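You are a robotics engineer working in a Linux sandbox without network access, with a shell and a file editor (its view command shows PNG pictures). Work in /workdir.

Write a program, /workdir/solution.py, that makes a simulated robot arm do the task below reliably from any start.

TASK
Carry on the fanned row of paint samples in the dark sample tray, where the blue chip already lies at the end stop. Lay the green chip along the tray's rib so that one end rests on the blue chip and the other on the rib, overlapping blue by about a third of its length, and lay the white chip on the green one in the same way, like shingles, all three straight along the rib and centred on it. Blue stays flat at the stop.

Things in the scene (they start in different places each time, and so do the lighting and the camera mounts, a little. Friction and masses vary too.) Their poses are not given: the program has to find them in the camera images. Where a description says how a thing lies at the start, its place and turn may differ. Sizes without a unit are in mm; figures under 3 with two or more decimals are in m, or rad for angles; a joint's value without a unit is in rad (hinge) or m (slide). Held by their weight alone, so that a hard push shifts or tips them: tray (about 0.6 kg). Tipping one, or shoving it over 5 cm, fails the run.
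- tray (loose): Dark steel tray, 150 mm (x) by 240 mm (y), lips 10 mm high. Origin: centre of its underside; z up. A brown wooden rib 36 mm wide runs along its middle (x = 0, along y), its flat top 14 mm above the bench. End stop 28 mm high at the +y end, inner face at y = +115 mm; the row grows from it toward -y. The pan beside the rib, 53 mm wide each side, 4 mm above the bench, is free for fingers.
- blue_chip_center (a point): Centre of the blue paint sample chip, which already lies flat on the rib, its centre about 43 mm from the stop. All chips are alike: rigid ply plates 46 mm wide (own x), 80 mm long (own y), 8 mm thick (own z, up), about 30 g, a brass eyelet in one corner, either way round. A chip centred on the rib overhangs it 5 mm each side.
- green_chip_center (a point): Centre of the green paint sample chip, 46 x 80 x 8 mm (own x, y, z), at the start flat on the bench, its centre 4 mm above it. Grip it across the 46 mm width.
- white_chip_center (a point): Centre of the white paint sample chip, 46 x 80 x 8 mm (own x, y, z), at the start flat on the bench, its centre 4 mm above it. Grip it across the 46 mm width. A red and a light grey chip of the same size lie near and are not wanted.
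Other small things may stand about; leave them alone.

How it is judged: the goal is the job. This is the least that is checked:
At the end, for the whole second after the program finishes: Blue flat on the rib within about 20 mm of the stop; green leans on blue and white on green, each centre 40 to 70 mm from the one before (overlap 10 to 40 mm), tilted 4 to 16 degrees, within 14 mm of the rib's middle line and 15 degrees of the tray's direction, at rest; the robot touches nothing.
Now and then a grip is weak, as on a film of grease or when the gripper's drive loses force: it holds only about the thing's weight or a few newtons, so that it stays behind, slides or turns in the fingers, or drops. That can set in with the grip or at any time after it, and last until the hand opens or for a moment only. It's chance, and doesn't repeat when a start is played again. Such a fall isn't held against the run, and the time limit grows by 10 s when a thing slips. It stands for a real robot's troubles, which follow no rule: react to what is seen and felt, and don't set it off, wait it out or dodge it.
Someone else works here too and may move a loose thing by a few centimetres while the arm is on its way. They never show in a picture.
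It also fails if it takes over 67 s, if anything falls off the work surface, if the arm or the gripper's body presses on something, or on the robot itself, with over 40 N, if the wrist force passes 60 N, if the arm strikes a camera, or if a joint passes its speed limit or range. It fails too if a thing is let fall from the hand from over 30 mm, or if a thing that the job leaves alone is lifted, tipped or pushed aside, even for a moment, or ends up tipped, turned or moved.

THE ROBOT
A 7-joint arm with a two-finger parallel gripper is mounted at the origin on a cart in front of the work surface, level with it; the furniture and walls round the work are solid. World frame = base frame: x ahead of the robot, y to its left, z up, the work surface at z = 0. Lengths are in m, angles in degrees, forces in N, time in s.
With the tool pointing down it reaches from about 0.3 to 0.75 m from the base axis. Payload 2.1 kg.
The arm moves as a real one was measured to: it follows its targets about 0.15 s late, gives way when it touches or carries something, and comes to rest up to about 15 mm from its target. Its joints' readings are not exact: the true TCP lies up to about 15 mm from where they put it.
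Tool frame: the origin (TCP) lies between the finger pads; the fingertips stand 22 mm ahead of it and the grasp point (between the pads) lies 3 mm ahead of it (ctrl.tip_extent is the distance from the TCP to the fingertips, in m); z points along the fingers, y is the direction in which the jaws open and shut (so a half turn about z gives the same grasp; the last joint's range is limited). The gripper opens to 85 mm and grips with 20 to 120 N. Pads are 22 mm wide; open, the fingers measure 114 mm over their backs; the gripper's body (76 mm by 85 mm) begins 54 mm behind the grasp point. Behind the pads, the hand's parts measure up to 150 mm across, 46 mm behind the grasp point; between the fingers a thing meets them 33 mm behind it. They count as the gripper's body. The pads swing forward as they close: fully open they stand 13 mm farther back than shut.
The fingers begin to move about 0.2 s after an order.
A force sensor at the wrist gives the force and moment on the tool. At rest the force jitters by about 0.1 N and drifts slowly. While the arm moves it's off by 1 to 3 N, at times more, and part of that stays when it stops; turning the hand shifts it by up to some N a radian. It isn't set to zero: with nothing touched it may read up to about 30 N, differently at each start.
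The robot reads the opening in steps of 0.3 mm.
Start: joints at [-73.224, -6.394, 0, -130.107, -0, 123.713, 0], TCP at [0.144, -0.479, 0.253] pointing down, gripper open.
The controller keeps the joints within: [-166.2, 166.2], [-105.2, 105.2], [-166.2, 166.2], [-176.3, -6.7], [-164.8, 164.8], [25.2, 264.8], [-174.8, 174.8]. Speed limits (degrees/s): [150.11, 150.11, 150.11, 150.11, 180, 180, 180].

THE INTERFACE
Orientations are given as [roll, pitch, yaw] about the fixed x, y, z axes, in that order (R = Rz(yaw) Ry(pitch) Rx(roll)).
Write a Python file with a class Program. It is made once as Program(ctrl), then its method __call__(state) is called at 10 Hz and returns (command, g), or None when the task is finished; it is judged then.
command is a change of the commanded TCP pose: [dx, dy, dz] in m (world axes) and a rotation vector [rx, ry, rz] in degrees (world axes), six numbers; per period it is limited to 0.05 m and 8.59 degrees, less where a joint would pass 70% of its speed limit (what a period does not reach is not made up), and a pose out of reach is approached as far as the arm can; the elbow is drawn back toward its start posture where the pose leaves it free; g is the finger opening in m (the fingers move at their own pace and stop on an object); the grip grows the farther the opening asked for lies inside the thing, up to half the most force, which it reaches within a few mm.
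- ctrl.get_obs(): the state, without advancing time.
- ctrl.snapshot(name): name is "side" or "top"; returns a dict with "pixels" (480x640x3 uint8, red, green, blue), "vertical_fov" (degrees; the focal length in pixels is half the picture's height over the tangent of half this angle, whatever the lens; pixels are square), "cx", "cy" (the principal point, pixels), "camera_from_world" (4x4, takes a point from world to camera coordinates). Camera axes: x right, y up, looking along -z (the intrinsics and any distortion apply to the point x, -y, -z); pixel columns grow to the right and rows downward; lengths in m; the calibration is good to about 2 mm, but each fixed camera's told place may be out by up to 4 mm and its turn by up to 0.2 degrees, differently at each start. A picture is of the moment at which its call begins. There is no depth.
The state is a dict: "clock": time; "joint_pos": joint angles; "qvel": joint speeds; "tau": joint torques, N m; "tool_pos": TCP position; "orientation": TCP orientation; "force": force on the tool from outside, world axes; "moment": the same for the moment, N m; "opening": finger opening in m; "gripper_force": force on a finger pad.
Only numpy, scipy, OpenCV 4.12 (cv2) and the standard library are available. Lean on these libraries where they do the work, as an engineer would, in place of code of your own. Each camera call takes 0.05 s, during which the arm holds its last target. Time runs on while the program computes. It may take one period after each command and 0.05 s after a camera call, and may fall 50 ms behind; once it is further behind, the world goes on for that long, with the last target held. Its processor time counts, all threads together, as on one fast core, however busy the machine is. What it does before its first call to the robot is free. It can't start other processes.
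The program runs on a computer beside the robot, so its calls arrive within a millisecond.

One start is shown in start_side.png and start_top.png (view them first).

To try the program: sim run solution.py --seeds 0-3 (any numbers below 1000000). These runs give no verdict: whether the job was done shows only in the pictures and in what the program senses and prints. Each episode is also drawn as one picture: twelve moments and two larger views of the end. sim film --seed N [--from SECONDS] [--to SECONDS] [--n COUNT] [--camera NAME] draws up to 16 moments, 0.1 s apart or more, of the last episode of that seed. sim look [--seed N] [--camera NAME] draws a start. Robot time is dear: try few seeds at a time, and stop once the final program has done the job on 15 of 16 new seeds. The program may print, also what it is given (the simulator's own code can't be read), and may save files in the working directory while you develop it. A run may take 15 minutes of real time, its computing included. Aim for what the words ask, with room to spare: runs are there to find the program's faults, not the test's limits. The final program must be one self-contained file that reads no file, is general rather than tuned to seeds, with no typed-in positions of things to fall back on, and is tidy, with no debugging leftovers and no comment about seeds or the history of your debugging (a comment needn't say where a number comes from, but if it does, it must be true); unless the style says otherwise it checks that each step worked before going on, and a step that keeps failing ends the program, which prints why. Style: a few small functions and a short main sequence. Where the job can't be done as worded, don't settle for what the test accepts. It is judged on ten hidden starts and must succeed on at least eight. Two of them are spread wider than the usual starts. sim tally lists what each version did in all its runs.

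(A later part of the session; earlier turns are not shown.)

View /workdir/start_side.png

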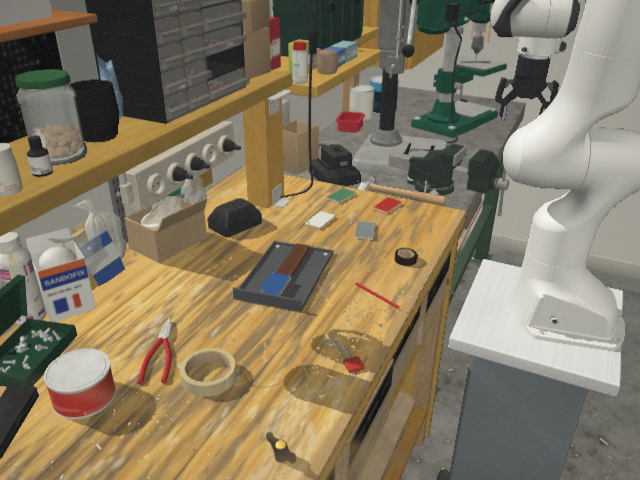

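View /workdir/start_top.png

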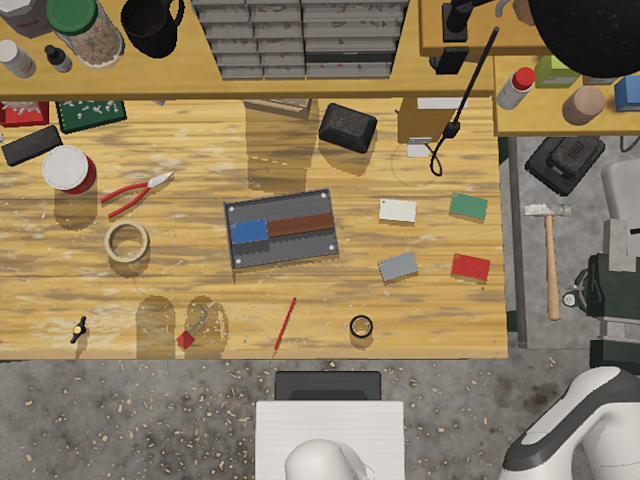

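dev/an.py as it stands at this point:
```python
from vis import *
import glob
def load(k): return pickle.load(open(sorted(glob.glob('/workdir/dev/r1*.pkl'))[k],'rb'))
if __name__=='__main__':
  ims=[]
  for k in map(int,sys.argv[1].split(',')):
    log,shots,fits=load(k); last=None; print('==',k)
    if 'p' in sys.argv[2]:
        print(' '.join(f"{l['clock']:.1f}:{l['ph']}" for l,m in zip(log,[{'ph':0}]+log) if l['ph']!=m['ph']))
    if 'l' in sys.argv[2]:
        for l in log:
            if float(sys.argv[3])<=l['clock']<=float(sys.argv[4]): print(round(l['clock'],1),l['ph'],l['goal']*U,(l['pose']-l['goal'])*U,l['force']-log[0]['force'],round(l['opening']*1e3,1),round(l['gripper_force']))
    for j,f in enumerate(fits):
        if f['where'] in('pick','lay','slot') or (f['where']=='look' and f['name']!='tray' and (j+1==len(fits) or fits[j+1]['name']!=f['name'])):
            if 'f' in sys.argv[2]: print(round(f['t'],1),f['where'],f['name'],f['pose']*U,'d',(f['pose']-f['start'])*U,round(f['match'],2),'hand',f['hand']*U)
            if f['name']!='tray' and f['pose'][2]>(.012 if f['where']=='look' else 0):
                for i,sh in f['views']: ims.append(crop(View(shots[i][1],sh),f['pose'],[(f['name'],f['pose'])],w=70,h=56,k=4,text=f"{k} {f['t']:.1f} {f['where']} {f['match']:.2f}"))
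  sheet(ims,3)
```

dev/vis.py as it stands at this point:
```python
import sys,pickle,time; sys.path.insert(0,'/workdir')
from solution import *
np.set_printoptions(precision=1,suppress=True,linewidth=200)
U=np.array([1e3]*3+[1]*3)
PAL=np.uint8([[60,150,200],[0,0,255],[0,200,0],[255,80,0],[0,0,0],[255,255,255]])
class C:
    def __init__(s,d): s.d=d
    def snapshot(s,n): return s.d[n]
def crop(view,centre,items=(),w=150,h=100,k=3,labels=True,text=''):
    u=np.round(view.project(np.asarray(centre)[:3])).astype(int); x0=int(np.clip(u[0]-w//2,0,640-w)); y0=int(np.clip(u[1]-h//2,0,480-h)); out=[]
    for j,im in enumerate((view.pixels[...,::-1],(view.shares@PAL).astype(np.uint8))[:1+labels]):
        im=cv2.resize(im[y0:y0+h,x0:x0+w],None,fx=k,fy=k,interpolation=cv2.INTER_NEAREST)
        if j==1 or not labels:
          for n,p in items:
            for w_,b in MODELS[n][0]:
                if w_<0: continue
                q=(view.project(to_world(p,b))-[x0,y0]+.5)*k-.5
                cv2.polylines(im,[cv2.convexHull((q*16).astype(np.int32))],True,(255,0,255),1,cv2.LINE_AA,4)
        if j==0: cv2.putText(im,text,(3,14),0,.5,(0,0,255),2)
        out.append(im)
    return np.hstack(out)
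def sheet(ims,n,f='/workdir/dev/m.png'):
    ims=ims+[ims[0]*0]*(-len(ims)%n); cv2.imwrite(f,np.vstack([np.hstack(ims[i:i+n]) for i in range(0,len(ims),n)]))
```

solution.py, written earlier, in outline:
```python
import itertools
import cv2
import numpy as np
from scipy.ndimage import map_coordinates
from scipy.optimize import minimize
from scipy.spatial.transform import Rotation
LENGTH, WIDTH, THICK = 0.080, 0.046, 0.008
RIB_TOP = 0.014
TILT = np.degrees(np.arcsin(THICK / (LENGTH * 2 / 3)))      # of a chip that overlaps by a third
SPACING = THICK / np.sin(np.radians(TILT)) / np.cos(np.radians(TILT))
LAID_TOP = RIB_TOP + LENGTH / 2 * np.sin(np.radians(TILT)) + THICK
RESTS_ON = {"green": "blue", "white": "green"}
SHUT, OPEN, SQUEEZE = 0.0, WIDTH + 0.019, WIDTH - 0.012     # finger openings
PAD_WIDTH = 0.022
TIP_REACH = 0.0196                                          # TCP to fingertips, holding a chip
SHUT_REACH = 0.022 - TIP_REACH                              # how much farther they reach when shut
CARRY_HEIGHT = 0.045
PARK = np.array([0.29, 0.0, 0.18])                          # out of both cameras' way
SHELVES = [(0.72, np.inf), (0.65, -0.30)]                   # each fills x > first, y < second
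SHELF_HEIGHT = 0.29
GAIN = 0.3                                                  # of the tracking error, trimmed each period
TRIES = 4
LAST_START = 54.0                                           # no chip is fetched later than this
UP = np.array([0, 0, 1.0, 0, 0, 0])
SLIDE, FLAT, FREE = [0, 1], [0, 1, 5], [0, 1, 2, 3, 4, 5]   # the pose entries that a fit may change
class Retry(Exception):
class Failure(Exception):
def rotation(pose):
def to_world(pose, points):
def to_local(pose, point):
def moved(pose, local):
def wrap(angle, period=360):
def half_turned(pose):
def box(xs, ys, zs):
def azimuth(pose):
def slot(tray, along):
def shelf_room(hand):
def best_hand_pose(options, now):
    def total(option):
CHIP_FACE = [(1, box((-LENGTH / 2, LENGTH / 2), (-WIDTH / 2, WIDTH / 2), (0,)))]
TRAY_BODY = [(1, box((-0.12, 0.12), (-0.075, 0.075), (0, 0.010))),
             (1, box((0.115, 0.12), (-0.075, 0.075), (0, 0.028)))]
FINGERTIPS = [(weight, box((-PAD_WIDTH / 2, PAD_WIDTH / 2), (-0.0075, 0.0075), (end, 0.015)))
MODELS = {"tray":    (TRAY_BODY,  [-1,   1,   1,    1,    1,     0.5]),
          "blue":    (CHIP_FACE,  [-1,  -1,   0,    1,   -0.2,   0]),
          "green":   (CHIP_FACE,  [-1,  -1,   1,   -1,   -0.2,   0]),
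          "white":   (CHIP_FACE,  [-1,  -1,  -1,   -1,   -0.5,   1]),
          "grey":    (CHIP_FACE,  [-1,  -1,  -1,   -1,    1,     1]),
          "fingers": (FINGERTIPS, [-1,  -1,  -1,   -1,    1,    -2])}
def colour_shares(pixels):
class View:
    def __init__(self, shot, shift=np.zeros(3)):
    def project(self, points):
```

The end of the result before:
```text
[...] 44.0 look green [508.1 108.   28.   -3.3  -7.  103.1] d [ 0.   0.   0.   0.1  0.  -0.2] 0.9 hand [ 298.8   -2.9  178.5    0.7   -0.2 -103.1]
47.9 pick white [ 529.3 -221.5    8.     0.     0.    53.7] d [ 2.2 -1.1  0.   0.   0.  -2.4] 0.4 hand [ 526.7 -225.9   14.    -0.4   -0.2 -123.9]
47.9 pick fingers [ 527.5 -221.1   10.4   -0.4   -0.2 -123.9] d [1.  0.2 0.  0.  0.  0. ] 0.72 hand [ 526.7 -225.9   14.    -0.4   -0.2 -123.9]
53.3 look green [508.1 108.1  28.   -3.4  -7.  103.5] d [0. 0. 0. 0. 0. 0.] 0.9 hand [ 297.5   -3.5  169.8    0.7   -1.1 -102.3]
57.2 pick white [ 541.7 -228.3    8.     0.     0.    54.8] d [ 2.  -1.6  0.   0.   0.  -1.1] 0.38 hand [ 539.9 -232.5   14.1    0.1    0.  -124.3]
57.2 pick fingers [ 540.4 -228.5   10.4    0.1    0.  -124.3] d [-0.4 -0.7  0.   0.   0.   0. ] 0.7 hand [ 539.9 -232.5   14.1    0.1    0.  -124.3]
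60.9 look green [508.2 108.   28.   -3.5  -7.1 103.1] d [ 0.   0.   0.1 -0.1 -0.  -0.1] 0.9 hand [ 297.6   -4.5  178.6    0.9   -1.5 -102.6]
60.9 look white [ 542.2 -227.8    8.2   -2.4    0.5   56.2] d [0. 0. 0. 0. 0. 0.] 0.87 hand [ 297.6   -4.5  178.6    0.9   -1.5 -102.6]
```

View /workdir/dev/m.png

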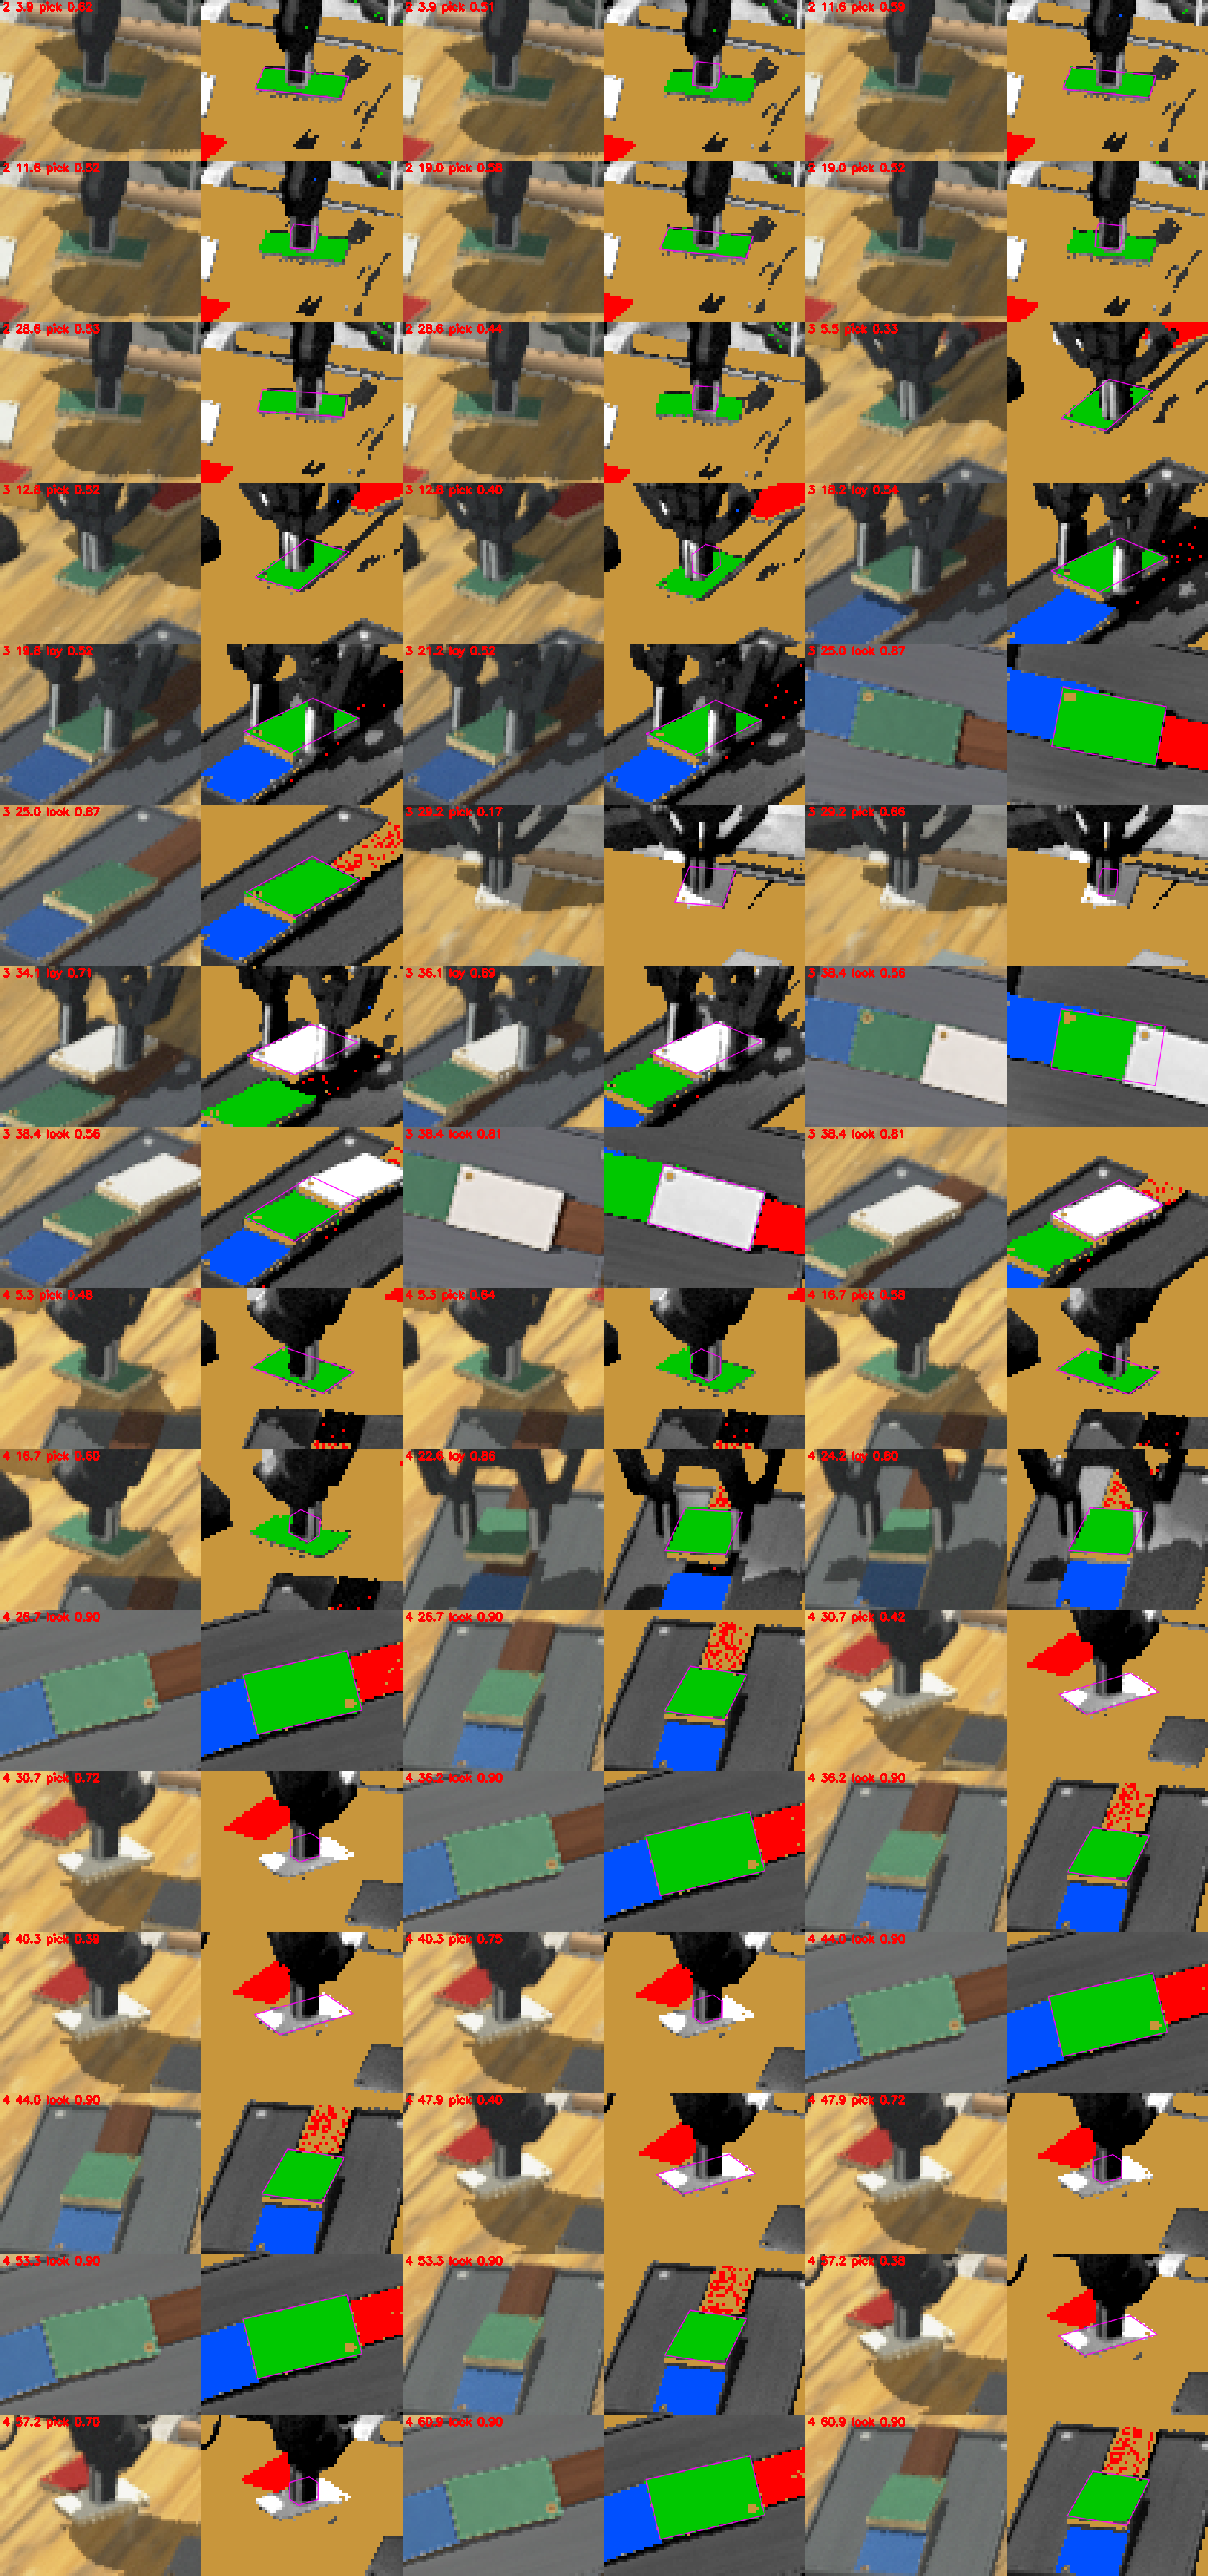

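```bash
cd /workdir/dev; python3 an.py 2 l 3.4 5.7;  python3 an.py 4 l 30.2 33.7; cat > z.py <<'E'
from an import *
ims=[]
for k,ts in ((2,(3.9,19.0)),(3,(5.5,12.8,29.2)),(4,(5.3,16.7,30.7))):
    log,shots,fits=load(k)
    for f in fits:
        if f['where']=='pick' and f['name']!='fingers' and any(abs(f['t']-t)<.06 for t in ts):
            i,sh=f['views'][0]; ims.append(crop(View(shots[i][1],sh),f['pose']+.008*UP,[],w=36,h=36,k=12,labels=False,text=f"{k} {f['t']:.1f} yaw {f['hand'][5]:.0f}"))
sheet(ims,4)
E
python3 z.py
```

View /workdir/dev/m.png

```text
== 2
3.4 pick/descend [ 411.5 -280.8   16.     0.     0.     8. ] [ 0.3 -1.1  4.2 -0.2  0.1  0.2] [-2.5 -1.3  0.2] 0.0 0
3.5 pick/descend [ 411.5 -280.8   14.     0.     0.     8. ] [ 0.1 -1.1  4.6 -0.2  0.2  0.3] [-2.4 -1.2 -0.4] 0.0 0
3.6 pick/descend [ 411.5 -280.8   12.     0.     0.     8. ] [-0.1 -1.   4.9 -0.2  0.2  0.3] [-2.6 -1.5 -0.4] 0.0 0
3.7 pick/descend [ 411.5 -280.8   10.     0.     0.     8. ] [-0.3 -0.9  5.1 -0.2  0.2  0.3] [-2.6 -1.4 -0. ] 0.0 0
3.8 pick/descend/wait [ 411.5 -280.8   13.1    0.     0.     8. ] [-0.5 -0.9  0.  -0.2  0.2  0.3] [-3.3 -1.1  6.2] 0.0 4
3.9 pick/move [ 411.5 -280.8   15.1    0.     0.     8. ] [-0.1 -1.2 -2.  -0.3  0.2  0.3] [-4.  -0.2  5.3] -0.0 3
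4.1 pick/move [ 411.5 -280.8   19.1    0.     0.     8. ] [ 0.1 -1.4 -5.9 -0.4  0.2  0.4] [-3.  -0.5  1.8] -0.0 1
4.2 pick/move [ 411.5 -280.8   21.1    0.     0.     8. ] [ 0.3 -1.6 -7.8 -0.4  0.2  0.3] [-2.6 -1.2 -0. ] -0.0 0
4.3 pick/move [ 410.  -280.1   21.1    0.     0.     8. ] [ 2.8 -3.  -7.2 -0.5  0.1  0.3] [-2.6 -1.1 -0.2] 0.0 0
4.4 pick/move [ 406.9 -278.7   21.1    0.     0.     8. ] [ 7.4 -5.4 -6.2 -0.5 -0.   0.3] [-2.7 -1.2 -0.1] 0.0 0
4.5 pick/move [ 405.4 -278.    21.1    0.     0.     8. ] [ 9.4 -6.4 -5.9 -0.5 -0.1  0.3] [-2.4 -1.2 -0.2] 0.0 0
4.6 pick/descend [ 405.4 -278.    19.1    0.     0.     8. ] [ 9.1 -6.6 -4.  -0.5 -0.1  0.3] [-2.2 -1.3 -0.2] 13.2 0
4.7 pick/descend [ 405.4 -278.    17.1    0.     0.     8. ] [ 7.9 -6.4 -2.5 -0.5 -0.   0.3] [-2.6 -1.6  0.1] 28.1 0
4.8 pick/descend [ 405.4 -278.    15.1    0.     0.     8. ] [ 6.4 -5.8 -1.4 -0.4  0.1  0.3] [-2.6 -1.4 -0.1] 43.4 0
4.9 pick/descend [ 405.4 -278.    13.1    0.     0.     8. ] [ 5.2 -5.1 -0.2 -0.3  0.2  0.3] [-2.3 -1.3 -0. ] 58.0 0
5.0 pick/descend [ 405.4 -278.    11.1    0.     0.     8. ] [ 4.4 -4.5  1.2 -0.2  0.3  0.3] [-2.  -1.5  0.1] 65.1 0
5.1 pick/descend [ 405.4 -278.     9.1    0.     0.     8. ] [ 3.3 -3.4  2.4 -0.1  0.4  0.3] [-2.4 -1.3 -0.3] 65.1 0
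5.2 pick/descend [ 405.4 -278.     7.1    0.     0.     8. ] [ 2.  -2.1  3.2  0.   0.4  0.2] [-2.6 -2.   0. ] 65.1 0
5.3 pick/descend [ 405.4 -278.     5.1    0.     0.     8. ] [ 0.7 -0.8  3.8  0.1  0.3  0.1] [-2.2 -1.6 -0.1] 65.1 0
5.4 pick/descend [ 405.4 -278.     3.7    0.     0.     8. ] [-0.4  0.1  4.1  0.1  0.2  0.1] [-2.5 -1.  -0.2] 65.1 0
5.5 pick/descend/wait [ 405.4 -278.     7.2    0.     0.     8. ] [-0.6  0.4  0.   0.   0.  -0. ] [-3.6 -0.6  5.2] 65.1 3
5.6 park/move [ 405.4 -278.    10.5    0.     0.     8. ] [-0.5  0.2 -3.4 -0.  -0.1 -0.1] [-4.4 -0.2  5.8] 65.1 3
5.7 park/move [ 405.4 -278.    19.3    0.     0.     8. ] [ -0.2   0.2 -12.   -0.   -0.1  -0.1] [-2.8 -1.5  1.4] 65.1 1
== 4
30.3 pick/descend [ 511.4 -218.1   13.3    0.     0.  -123.5] [-2.4  0.7  5.3 -1.  -0.2  0. ] [-0.8 -0.1  0.2] 0.0 0
30.4 pick/descend [ 511.4 -218.1   11.3    0.     0.  -123.5] [-1.8  0.4  5.4 -0.8 -0.2  0.1] [-0.6 -0.1  0.4] 0.0 0
30.5 pick/descend [ 511.4 -218.1    9.3    0.     0.  -123.5] [-0.8 -0.   5.3 -0.5 -0.2  0.1] [-0.7 -0.2  0.1] 0.0 0
30.6 pick/descend/wait [ 511.4 -218.1   14.     0.     0.  -123.5] [ 0.4 -0.5  0.  -0.3 -0.1  0.1] [-2.3  0.2  5.6] -0.0 3
30.7 pick/move [ 511.4 -218.1   16.     0.     0.  -123.5] [ 1.3 -0.8 -2.  -0.1 -0.1  0.1] [-2.4  0.6  5. ] -0.0 2
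30.8 pick/move [ 511.4 -218.1   20.     0.     0.  -123.5] [ 1.8 -1.  -5.9  0.  -0.1  0. ] [-1.8  0.1  2.6] -0.0 1
30.9 pick/move [ 511.4 -218.1   22.     0.     0.  -123.5] [ 1.9 -1.1 -7.9  0.  -0.1  0. ] [-1.5  0.1  2. ] -0.0 1
31.0 pick/move [ 509.8 -217.1   22.     0.     0.  -123.5] [ 4.  -2.3 -7.6  0.1 -0.1  0.1] [-1.3 -0.3 -0.2] 0.0 0
31.1 pick/move [ 508.3 -216.2   22.     0.     0.  -123.5] [ 6.6 -3.8 -6.8  0.2 -0.1  0.1] [-0.9 -0.1 -0.2] 0.0 0
31.2 pick/descend [ 508.3 -216.2   20.     0.     0.  -123.5] [ 7.1 -3.9 -4.2  0.3 -0.1  0.1] [-1.4  0.   0.2] 0.0 0
31.3 pick/descend [ 508.3 -216.2   18.     0.     0.  -123.5] [ 7.2 -3.8 -2.   0.3 -0.1  0.1] [-1.2 -0.1  0.2] 13.2 0
31.4 pick/descend [ 508.3 -216.2   16.     0.     0.  -123.5] [ 7.3 -3.5 -0.1  0.3 -0.1  0.1] [-1.  -0.3  0.5] 28.1 0
31.5 pick/descend [ 508.3 -216.2   14.     0.     0.  -123.5] [ 6.6 -3.1  1.4  0.2 -0.1  0.1] [-1.1 -0.1  0.3] 43.4 0
31.6 pick/descend [ 508.3 -216.2   12.     0.     0.  -123.5] [ 5.4 -2.7  2.5  0.1 -0.1  0. ] [-1.1 -0.  -0. ] 58.0 0
31.7 pick/descend [ 508.3 -216.2   10.     0.     0.  -123.5] [ 3.8 -2.   3.4 -0.1 -0.1  0. ] [-1.3 -0.4  0.3] 65.1 0
31.8 pick/descend [ 508.3 -216.2    8.     0.     0.  -123.5] [ 2.  -1.2  4.  -0.2 -0.1  0. ] [-1.4 -0.2  0.5] 65.1 0
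31.9 pick/descend [ 508.3 -216.2    6.     0.     0.  -123.5] [ 0.4 -0.4  4.4 -0.3 -0.1  0. ] [-0.8 -0.1 -0.1] 65.1 0
32.0 pick/descend [ 508.3 -216.2    4.6    0.     0.  -123.5] [-0.8  0.2  4.5 -0.2 -0.  -0. ] [-1.1 -0.2 -0. ] 65.1 0
32.1 pick/settle/wait [ 508.3 -216.2    4.6    0.     0.  -123.5] [-1.5  0.7  3.4 -0.1 -0.  -0. ] [-1.  -0.3  0.8] 65.1 1
32.2 pick/settle/wait [ 508.3 -216.2    4.6    0.     0.  -123.5] [-1.1  0.6  3.2  0.1  0.  -0. ] [-1.9 -0.1  2.6] 65.1 1
32.3 pick/settle/wait [ 508.3 -216.2    4.6    0.     0.  -123.5] [-0.9  0.5  3.2  0.1  0.  -0. ] [-1.8 -0.2  2.2] 65.1 1
32.4 pick/settle/wait [ 508.3 -216.2    4.6    0.     0.  -123.5] [-0.8  0.5  3.2  0.2  0.  -0. ] [-1.9  0.2  3.1] 65.1 1
32.5 pick/settle/wait [ 508.3 -216.2    4.6    0.     0.  -123.5] [-0.8  0.4  3.1  0.2  0.  -0. ] [-2.1  0.2  3.8] 65.1 2
32.6 pick/settle/wait [ 508.3 -216.2    4.6    0.     0.  -123.5] [-0.7  0.3  3.   0.2  0.  -0. ] [-2.3  0.2  4.6] 65.1 2
32.7 pick/settle/wait [ 508.3 -216.2    4.6    0.     0.  -123.5] [-0.6  0.3  3.   0.2  0.1 -0. ] [-2.3  0.2  5.6] 65.1 3
32.8 pick/settle/wait [ 508.3 -216.2    4.6    0.     0.  -123.5] [-0.4  0.2  2.9  0.3  0.1  0. ] [-2.1  0.4  6.1] 65.1 3
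32.9 pick/settle/wait [ 508.3 -216.2    4.6    0.     0.  -123.5] [-0.3  0.1  2.9  0.3  0.1  0. ] [-2.   0.1  7. ] 65.1 3
33.0 pick/settle/wait [ 508.3 -216.2    4.6    0.     0.  -123.5] [-0.1 -0.   2.8  0.3  0.1  0. ] [-2.2  0.   7.7] 65.1 4
33.1 pick/wait [ 508.3 -216.2    4.6    0.     0.  -123.5] [ 0.  -0.1  2.7  0.4  0.1  0. ] [-2.2  0.1  8. ] 65.1 4
33.2 pick/wait [ 508.3 -216.2    4.6    0.     0.  -123.5] [ 0.1 -0.2  2.7  0.4  0.1  0. ] [-2.  -0.   8.6] 65.1 4
33.3 pick/wait [ 508.3 -216.2    4.6    0.     0.  -123.5] [ 0.2 -0.3  2.6  0.4  0.1  0. ] [-1.8 -0.1  8.4] 65.1 4
33.4 pick/wait [ 508.3 -216.2    4.6    0.     0.  -123.5] [ 4.  -2.9  5.1  1.1  0.1 -0. ] [ 0.6 -2.2 11. ] 51.9 6
33.5 pick/wait [ 508.3 -216.2    4.6    0.     0.  -123.5] [ 6.8 -4.4  7.3  1.5  0.2 -0. ] [-7.5  1.2 22.9] 37.0 21
33.6 park/wait [ 508.3 -216.2    4.6    0.     0.  -123.5] [ 7.2 -4.2  7.7  1.5  0.2 -0. ] [-2.9 -0.3 16. ] 34.2 16
```

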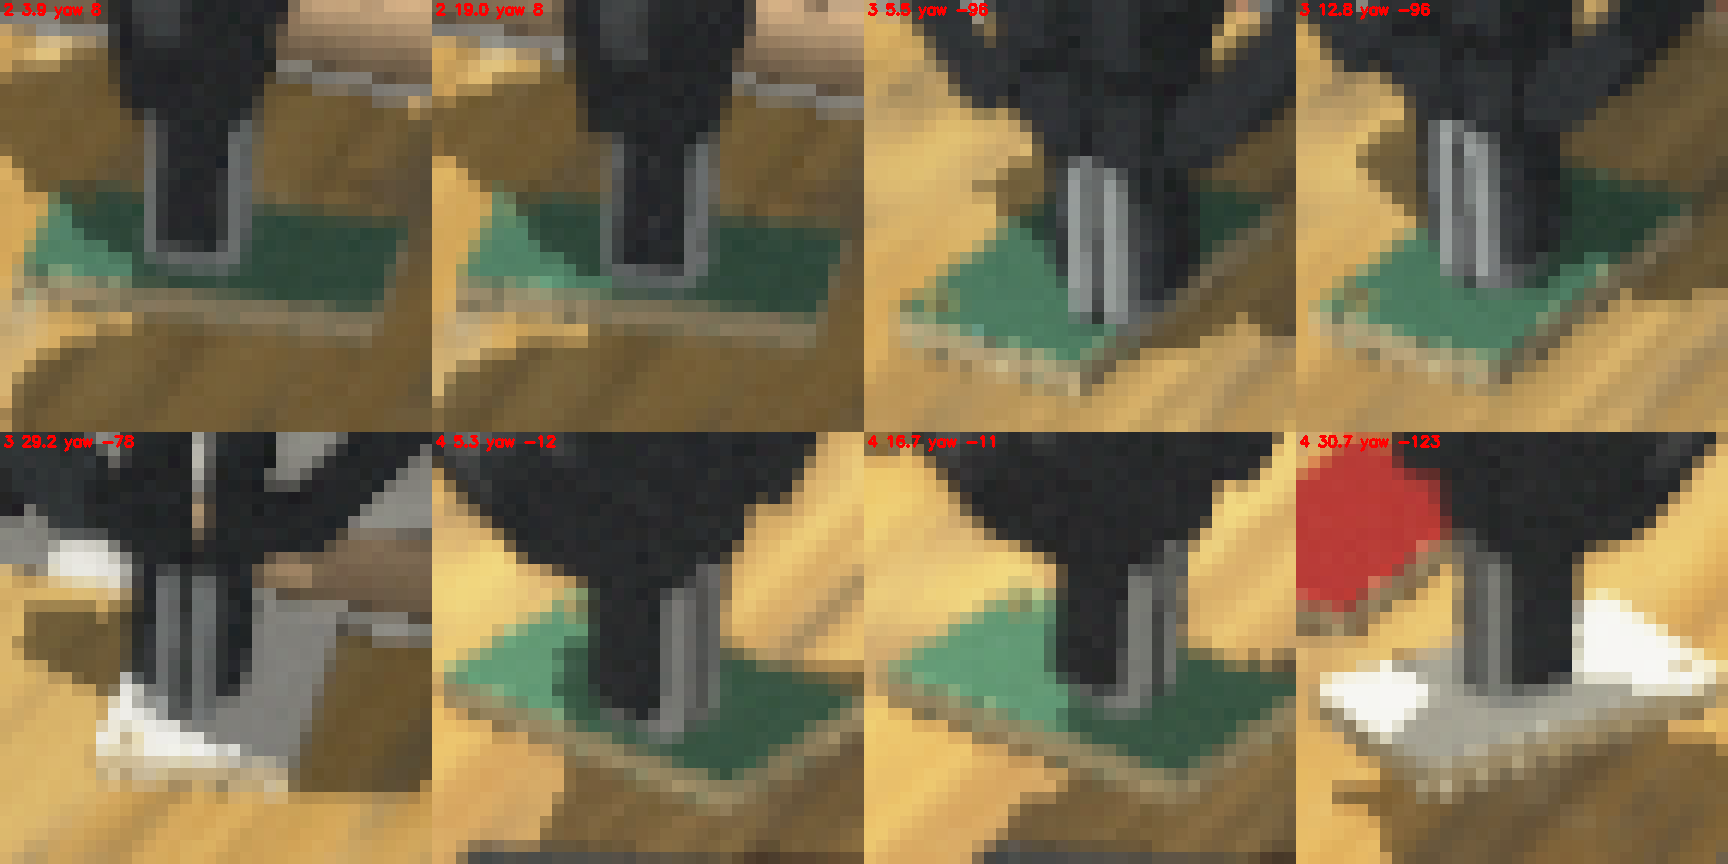

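```bash
cd /workdir/dev; python3 an.py 3 f | grep -e lay -e slot -e look; python3 an.py 3 l 19.5 23; cat > cal.py <<'E'
import sys,pickle,time
sys.path.insert(0,'/workdir')
import numpy as np, solution as S
from solution import *
class Program(S.Program):
    def run(s):
        s.scene=sc=Scene(s.ctrl); arm=s.arm; out=[]
        for name in ('green','white'):
            chip=sc.poses[name]; rec=dict(name=name,chip=chip,shift=sc.side_shift,touch=[],held=[])
            hand=best_hand_pose([(chip.copy(),0),(half_turned(chip),0)],arm.goal); sg=-np.sign(hand[5]-azimuth(hand))
            arm.grip=0
            yield from arm.travel(hand+.035*UP+[0,0,0,0,0,90*sg]); yield from arm.wait(2)
            for dy in (90,45,0):
                yield from arm.move(np.r_[hand[:2],arm.goal[2],0,0,hand[5]+dy*sg])
                yield from arm.descend(-.02); yield from arm.wait(1)
                rec['touch'].append((arm.pose,s.ctrl.snapshot('side'))); z=arm.pose[2]-THICK-SHUT_REACH
                yield from arm.move(arm.goal+.018*UP)
            arm.grip=.085; yield from arm.wait(3); yield from arm.descend(z+.0015); yield from arm.settle()
            arm.grip=SQUEEZE; yield from arm.wait(8); rec['z']=z; rec['opening']=arm.state['opening']
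            rec['held'].append((arm.pose,s.ctrl.snapshot('side')))
            yield from arm.move(arm.goal+.022*UP)
            for dy in (0,90):
                yield from arm.move(arm.goal+[0,0,0,0,0,dy*sg]); yield from arm.wait(4)
                rec['held'].append((arm.pose,s.ctrl.snapshot('side')))
            yield from arm.move(arm.goal-[0,0,0,0,0,90*sg]); yield from arm.descend(z-.01)
            arm.grip=OPEN; yield from arm.wait(5); yield from arm.move(arm.goal+.04*UP); out.append(rec)
        pickle.dump(out,open('/workdir/dev/cal%d.pkl'%time.time_ns(),'wb'))
E
cd ..; sim run dev/cal.py --seeds 101,109,130
```

```text
8.2 look green [624.8 -84.9   7.3  -1.4  -0.1  84.9] d [0. 0. 0. 0. 0. 0.] 0.85 hand [303.7  -4.3 177.9   0.6  -0.7 -88.6]
8.2 look white [ 495.5 -331.8    8.7   -0.7    3.8  101.8] d [ 0.  -0.  -0.   0.1  0.1  0. ] 0.83 hand [303.7  -4.3 177.9   0.6  -0.7 -88.6]
18.2 lay green [495.4 131.5  46.2   0.   -8.6  76.2] d [-6.2  0.6  0.   0.   0.   0. ] 0.54 hand [ 499.6  139.5   43.4    0.2    7.6 -103.8]
18.2 slot tray [494.5 111.3   0.    0.    0.   76.6] d [ 0.3 -1.1  0.   0.   0.   0.3] 0.86 hand [ 499.6  139.5   43.4    0.2    7.6 -103.8]
19.8 lay green [501.7 129.2  28.    0.   -8.6  76.1] d [ 0.8 -2.9  0.   0.   0.   0. ] 0.52 hand [ 505.1  140.1   26.8    0.1    8.8 -103.9]
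19.8 slot tray [494.6 111.1   0.    0.    0.   76.8] d [ 0.4 -1.3  0.   0.   0.   0.5] 0.86 hand [ 505.1  140.1   26.8    0.1    8.8 -103.9]
21.2 lay green [504.3 133.4  28.    0.   -8.6  76.3] d [ 0.4 -0.9  0.   0.   0.   0. ] 0.52 hand [ 507.3  145.2   27.5    0.3    9.  -103.7]
21.2 slot tray [494.7 111.1   0.    0.    0.   76.8] d [ 0.5 -1.3  0.   0.   0.   0.5] 0.86 hand [ 507.3  145.2   27.5    0.3    9.  -103.7]
25.0 look green [496.3 132.   28.3  -5.7  -8.3  78.6] d [ 0.   0.   0.  -0.1  0.   0.1] 0.87 hand [ 295.5    4.7  179.4   -0.5    0.7 -119.1]
34.1 lay white [488.1  73.7  46.    0.   -8.6  77.4] d [-1.7 -2.5  0.   0.   0.   0. ] 0.71 hand [ 488.4   72.1   42.9   -1.     7.9 -102.6]
34.1 slot tray [494.3 111.4   0.    0.    0.   76.6] d [ 0.2 -1.   0.   0.   0.   0.4] 0.81 hand [ 488.4   72.1   42.9   -1.     7.9 -102.6]
36.1 lay white [485.2  79.2  28.    0.   -8.6  75.3] d [-0.4  0.2  0.   0.   0.   0. ] 0.69 hand [ 485.9   77.3   23.9    0.4    8.6 -104.7]
36.1 slot tray [494.5 111.1   0.    0.    0.   76.6] d [ 0.3 -1.2  0.   0.   0.   0.4] 0.81 hand [ 485.9   77.3   23.9    0.4    8.6 -104.7]
38.4 look green [501.5 132.6  30.3  -4.5  -5.2  79.5] d [ 0.   0.  -0.  -0.1 -0.1  0.1] 0.56 hand [ 303.5    5.6  175.9    0.7    1.1 -112. ]
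38.4 look white [485.   77.5  28.4  -5.9  -6.3  73.7] d [0. 0. 0. 0. 0. 0.] 0.81 hand [ 303.5    5.6  175.9    0.7    1.1 -112. ]
== 3
19.5 lay/descend [ 503.2  139.7   27.1    0.     8.6 -104.1] [-1.9 -1.   5.9 -0.1  0.  -0.1] [-0.1 -0.7 -0.7] 44.1 61
19.6 lay/descend [ 503.2  139.7   25.1    0.     8.6 -104.1] [-1.  -0.5  4.4 -0.1  0.   0.1] [-0.2 -0.8 -0.3] 44.1 61
19.7 lay/descend/wait [ 503.2  139.7   26.7    0.     8.6 -104.1] [ 0.  -0.   0.  -0.   0.1  0.2] [-2.8 -1.8  9.6] 44.1 62
19.8 lay/move [ 503.2  139.7   29.7    0.     8.6 -104.1] [ 1.8  0.3 -2.8  0.1  0.2  0.2] [-0.9 -0.7  3.5] 44.1 61
20.0 lay/move [ 503.2  139.7   35.7    0.     8.6 -104.1] [ 2.2  0.4 -8.7  0.2  0.2  0.2] [-0.6 -0.5  1.5] 44.1 61
20.1 lay/move [ 503.2  139.7   38.7    0.     8.6 -104.1] [  2.5   0.5 -11.5   0.2   0.2   0.2] [-0.5 -0.4 -0.4] 44.1 61
20.2 lay/move [ 502.8  141.2   38.7    0.     8.6 -104.1] [  4.4  -0.4 -10.6   0.3   0.3   0.3] [-0.4 -0.3 -0.3] 44.1 61
20.3 lay/move [ 502.5  142.6   38.7    0.     8.6 -104.1] [ 7.4 -1.1 -8.7  0.6  0.4  0.3] [ 0.1 -0.2 -0.3] 44.1 61
20.4 lay/descend [ 502.5  142.6   36.7    0.     8.6 -104.1] [ 8.5 -0.3 -5.2  0.8  0.5  0.4] [-0.4 -0.7 -0.4] 44.1 61
20.5 lay/descend [ 502.5  142.6   34.7    0.     8.6 -104.1] [ 8.3  1.2 -2.8  0.8  0.5  0.6] [-0.1 -0.1 -0. ] 44.1 61
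20.6 lay/descend [ 502.5  142.6   32.7    0.     8.6 -104.1] [ 7.9  2.5 -0.8  0.8  0.5  0.7] [-0.1 -0.2 -0.5] 44.1 61
20.7 lay/descend [ 502.5  142.6   30.7    0.     8.6 -104.1] [7.8 2.8 1.2 0.8 0.5 0.7] [-0.1 -0.4 -0.4] 44.1 61
20.8 lay/descend [ 502.5  142.6   28.7    0.     8.6 -104.1] [7.7 2.9 3.  0.7 0.5 0.6] [-0.1 -0.3 -0.1] 44.1 61
20.9 lay/descend [ 502.5  142.6   26.7    0.     8.6 -104.1] [7.  2.8 3.8 0.6 0.5 0.5] [-0.2 -0.8 -0.3] 44.1 61
21.0 lay/descend [ 502.5  142.6   24.7    0.     8.6 -104.1] [5.6 2.7 3.7 0.4 0.4 0.5] [ 0.4 -0.7 -0.1] 44.1 61
21.1 lay/descend/wait [ 502.5  142.6   27.5    0.     8.6 -104.1] [4.9 2.6 0.  0.3 0.4 0.4] [ 0.3 -0.3  5. ] 44.1 61
21.2 lay/move [ 502.5  142.6   30.5    0.     8.6 -104.1] [ 4.9  2.6 -3.   0.3  0.4  0.4] [ 0.5 -0.3  4.9] 44.1 61
21.3 lay/move [ 502.5  142.6   36.5    0.     8.6 -104.1] [ 4.9  2.6 -9.   0.3  0.4  0.4] [ 0.4 -0.3  4.6] 44.1 61
21.4 lay/move [ 502.5  142.6   39.5    0.     8.6 -104.1] [  5.    2.6 -11.8   0.3   0.4   0.4] [ 0.3 -0.2  1.7] 44.1 61
21.5 lay/move [ 502.1  143.5   39.5    0.     8.6 -104.1] [  5.7   1.7 -11.2   0.3   0.4   0.4] [ 0.  -0.2 -0.6] 44.1 61
21.6 lay/descend [ 502.1  143.5   37.5    0.     8.6 -104.1] [ 6.9  1.8 -7.1  0.6  0.5  0.5] [-0.6 -0.5 -0.6] 44.1 61
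21.7 lay/descend [ 502.1  143.5   35.5    0.     8.6 -104.1] [ 8.   2.1 -2.6  0.8  0.6  0.5] [-0.3 -0.5  0.2] 44.1 61
21.8 lay/descend [ 502.1  143.5   33.5    0.     8.6 -104.1] [ 7.3  2.5 -0.3  0.8  0.6  0.6] [-0.1 -0.6 -0.3] 44.1 61
21.9 lay/descend [ 502.1  143.5   31.5    0.     8.6 -104.1] [5.4 2.4 0.6 0.7 0.5 0.6] [-0.  -0.7  0.1] 44.1 61
22.0 lay/descend [ 502.1  143.5   29.5    0.     8.6 -104.1] [3.9 1.9 1.6 0.5 0.4 0.6] [ 0.2 -0.7 -0.2] 44.1 61
22.1 lay/descend [ 502.1  143.5   27.5    0.     8.6 -104.1] [2.9 1.5 2.9 0.4 0.4 0.5] [ 0.  -0.4 -0.1] 44.1 61
22.2 lay/descend [ 502.1  143.5   25.5    0.     8.6 -104.1] [1.9 1.1 4.3 0.3 0.3 0.5] [ 0.  -0.2  0.1] 44.1 61
22.3 lay/descend [ 502.1  143.5   23.5    0.     8.6 -104.1] [0.7 0.5 5.4 0.2 0.2 0.5] [-0.  -0.2 -0.1] 44.1 61
22.4 lay/descend [ 502.1  143.5   21.5    0.     8.6 -104.1] [-0.4  0.   6.1  0.1  0.1  0.5] [-0.  -0.9  0.2] 44.1 61
22.5 lay/descend/wait [ 502.1  143.5   27.1    0.     8.6 -104.1] [-0.7 -0.1  0.   0.   0.1  0.4] [ 0.2 -0.6  4.7] 44.1 61
22.6 park/wait [ 502.1  143.5   27.1    0.     8.6 -104.1] [-0.7 -0.1 -0.   0.   0.1  0.4] [ 0.  -0.5  5. ] 44.1 61
22.7 park/wait [ 502.1  143.5   27.1    0.     8.6 -104.1] [-0.6 -0.   0.1  0.1  0.1  0.4] [-0.8 -0.7  4.3] 44.1 61
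22.8 park/wait [ 502.1  143.5   27.1    0.     8.6 -104.1] [-0.6 -0.   0.   0.1  0.1  0.4] [-0.7 -0.7  4.4] 44.1 61
22.9 park/wait [ 502.1  143.5   27.1    0.     8.6 -104.1] [-0.7 -0.2 -0.2  0.   0.1  0.4] [-0.3 -0.6  0.1] 57.0 0
seed 101: ran (44.48 s, 0.28 s of it while the program computed)
  peaks (forces smoothed over 0.04 s; joint_speed as a share of its limit): {'wrist_N': 14.41, 'joint_speed': 0.4}
seed 109: ran (44.48 s, 0.28 s of it while the program computed)
  peaks (forces smoothed over 0.04 s; joint_speed as a share of its limit): {'wrist_N': 16.44, 'joint_speed': 0.4}
seed 130: ran (44.2 s, 0.3 s of it while the program computed)
  peaks (forces smoothed over 0.04 s; joint_speed as a share of its limit): {'wrist_N': 10.7, 'joint_speed': 0.39}; upsets: ['green_chip was moved 34 mm at 1.1 s']
seed 101 drawn, picture: /workdir/pics/film_21_101.png
seed 109 drawn, picture: /workdir/pics/film_21_109.png
seed 130 drawn, picture: /workdir/pics/film_21_130.png
3 run
```

```bash
cd /workdir/dev; cat > cal2.py <<'E'
from vis import *
import glob, solution as S
from scipy.optimize import least_squares
D=[]
for f in sorted(glob.glob('cal1*.pkl')):
  for r in pickle.load(open(f,'rb')):
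    n=r['name']; rows=[]; rhs=[]
    for j,(h,shot) in enumerate(r['held']):
        v=View(shot,r['shift']); zt=THICK+h[2]-r['held'][0][0][2]
        c,m=fit([v],n,np.r_[h[:2],zt,0,0,h[5]],SLIDE); x=rotation(h).as_matrix()[:2,0]
        rows+= [[1,0,-x[0]],[0,1,-x[1]]]; rhs+=list(h[:2]-c[:2])
    sol,res=np.linalg.lstsq(np.array(rows),np.array(rhs),rcond=None)[:2]
    print(n,r['chip']*U,'open',round(r['opening']*1e3,1),'z',round(r['z']*1e3,1),'offset,a',sol*1e3,'res',(np.array(rows)@sol-rhs)*1e3,[round(h[2]*1e3,1) for h,_ in r['touch']])
    if abs(np.array(rows)@sol-rhs).max()<.003 and r['opening']>.04:
        for h,shot in r['touch']: D.append((n,View(shot,r['shift']),np.r_[h[:2]-sol[:2],THICK+SHUT_REACH,h[3:]]))
pickle.dump(D,open('fing.pkl','wb'))
E
python3 cal2.py; cat > cal3.py <<'E'
from vis import *
import solution as S
D=pickle.load(open('fing.pkl','rb'))
def model(hx,hy,end,top,rim): return [(w,box((-hx,hx),(-hy,hy),(e-SHUT_REACH,top))) for w,e in ((1,end),(-.5,end-rim))]
def test(shape,wts,show=False):
    MODELS['fingers']=(shape,wts); E=[]; ims=[]; rng=np.random.default_rng(0)
    for n,v,p in D:
        es=[]
        for d in ((0,0),(.012,.008),(-.012,.008),(0,-.014),(0,.016)):
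            q,m=fit([v],'fingers',p+[*d,0,0,0,0],SLIDE); es.append((q-p)[:2]*1e3)
        E.append(es); ims.append(crop(v,p+.008*UP,[('fingers',q)],w=30,h=30,k=8,text=str(es[-1])))
    E=np.array(E); g=np.array([n=='green' for n,_,_ in D])
    if show: sheet(ims,3)
    return f"green mean {E[g].mean((0,1))} sd {E[g].std((0,1))} white mean {E[~g].mean((0,1))} sd {E[~g].std((0,1))} max {abs(E).max((0,1))}"
if __name__=='__main__':
  for hx,hy,end in ((.0075,.014,.004),(.0075,.014,.002),(.009,.013,.002),(.011,.011,.001)):
    for wh in (-2,-1,-.5):
      for top in(.02,):
        print(hx,hy,end,wh,top,test(model(hx,hy,end,top,.006),[-1,-1,-1,-1,1,wh]))
  test(model(.009,.013,.002,.02,.006),[-1,-1,-1,-1,1,-1],True)
E
python3 cal3.py
```

View /workdir/dev/m.png

```text
green [ 475.2 -134.9    8.     0.     0.    84.7] open 44.1 z 3.4 offset,a [ 3.1  1.5 -2.2] res [ 0.1 -0.6 -0.2  0.6  0.  -0. ] [np.float64(13.1), np.float64(13.6), np.float64(13.8)]
white [ 339.2 -268.6    8.     0.     0.    25.9] open 44.1 z 2.7 offset,a [ 3.7  0.5 -7.6] res [-0.5 -0.5  0.3 -0.1  0.2  0.6] [np.float64(12.9), np.float64(13.0), np.float64(13.1)]
green [ 575.1 -173.     8.     0.     0.    96.8] open 43.7 z 4.3 offset,a [-1.3 -7.5  9.8] res [ 0.1 -0.2 -0.3  0.4  0.2 -0.1] [np.float64(13.8), np.float64(14.4), np.float64(14.7)]
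white [ 447.3 -167.8    8.     0.     0.    92. ] open 44.1 z 3.1 offset,a [-0.  -6.   7.4] res [ 0.1 -0.3  0.2 -0.  -0.3  0.3] [np.float64(13.1), np.float64(13.4), np.float64(13.5)]
green [ 387.1 -276.6    8.     0.     0.   169.6] open 44.7 z 2.8 offset,a [ -5.3 -13.2  31.4] res [-2.6  3.2 -1.3  2.3  3.9 -5.5] [np.float64(13.1), np.float64(13.3), np.float64(13.2)]
white [ 453.2 -176.2    8.     0.     0.   135.3] open 44.1 z 3.3 offset,a [ 0.  -8.8 10.2] res [-1.5  0.4 -1.3 -0.3  2.8 -0. ] [np.float64(13.2), np.float64(13.5), np.float64(13.7)]
0.0075 0.014 0.004 -2 0.02 green mean [ 12.6 -37.5] sd [10.1 28.8] white mean [  4.7 -18.8] sd [ 6.4 25. ] max [40.  88.7]
0.0075 0.014 0.004 -1 0.02 green mean [  5.3 -18.3] sd [ 5.  22.8] white mean [  3.2 -10. ] sd [ 4.8 15. ] max [20.5 85.6]
0.0075 0.014 0.004 -0.5 0.02 green mean [  4.1 -15.2] sd [ 5.1 21.2] white mean [ 1.6 -4.4] sd [2.1 6.9] max [17.8 85.5]
0.0075 0.014 0.002 -2 0.02 green mean [ 20.2 -56.7] sd [10.6 25.8] white mean [  8.  -28.1] sd [ 8.1 27.6] max [40.6 86.8]
0.0075 0.014 0.002 -1 0.02 green mean [ 15.5 -53.2] sd [ 9.4 31.3] white mean [  5.8 -16.8] sd [ 8.3 19. ] max [47.4 88.6]
0.0075 0.014 0.002 -0.5 0.02 green mean [  9.8 -30.1] sd [10.4 29.2] white mean [  4.9 -13.4] sd [ 9.1 21.2] max [50.4 88.6]
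0.009 0.013 0.002 -2 0.02 green mean [ 20.2 -53. ] sd [10.3 26.1] white mean [  8.3 -30. ] sd [ 9.8 33.1] max [ 46.6 151.2]
0.009 0.013 0.002 -1 0.02 green mean [ 10.5 -33.4] sd [10.2 30.4] white mean [  5.8 -18. ] sd [ 8.4 21.4] max [48.3 90.2]
0.009 0.013 0.002 -0.5 0.02 green mean [  5.9 -19. ] sd [ 6.8 21.9] white mean [  6.  -16.6] sd [11.3 25.6] max [51.3 90.1]
0.011 0.011 0.001 -2 0.02 green mean [ 20.3 -51.6] sd [11.4 29. ] white mean [  7.9 -26.2] sd [11.  32.7] max [ 56.8 164. ]
0.011 0.011 0.001 -1 0.02 green mean [  9.5 -29. ] sd [ 9.5 29.5] white mean [  7.1 -23.9] sd [ 8.7 27.3] max [39.3 93.5]
0.011 0.011 0.001 -0.5 0.02 green mean [  5.3 -18.1] sd [ 5.5 23.2] white mean [  3.1 -10.8] sd [ 5.  21.5] max [ 27.3 100.4]
```

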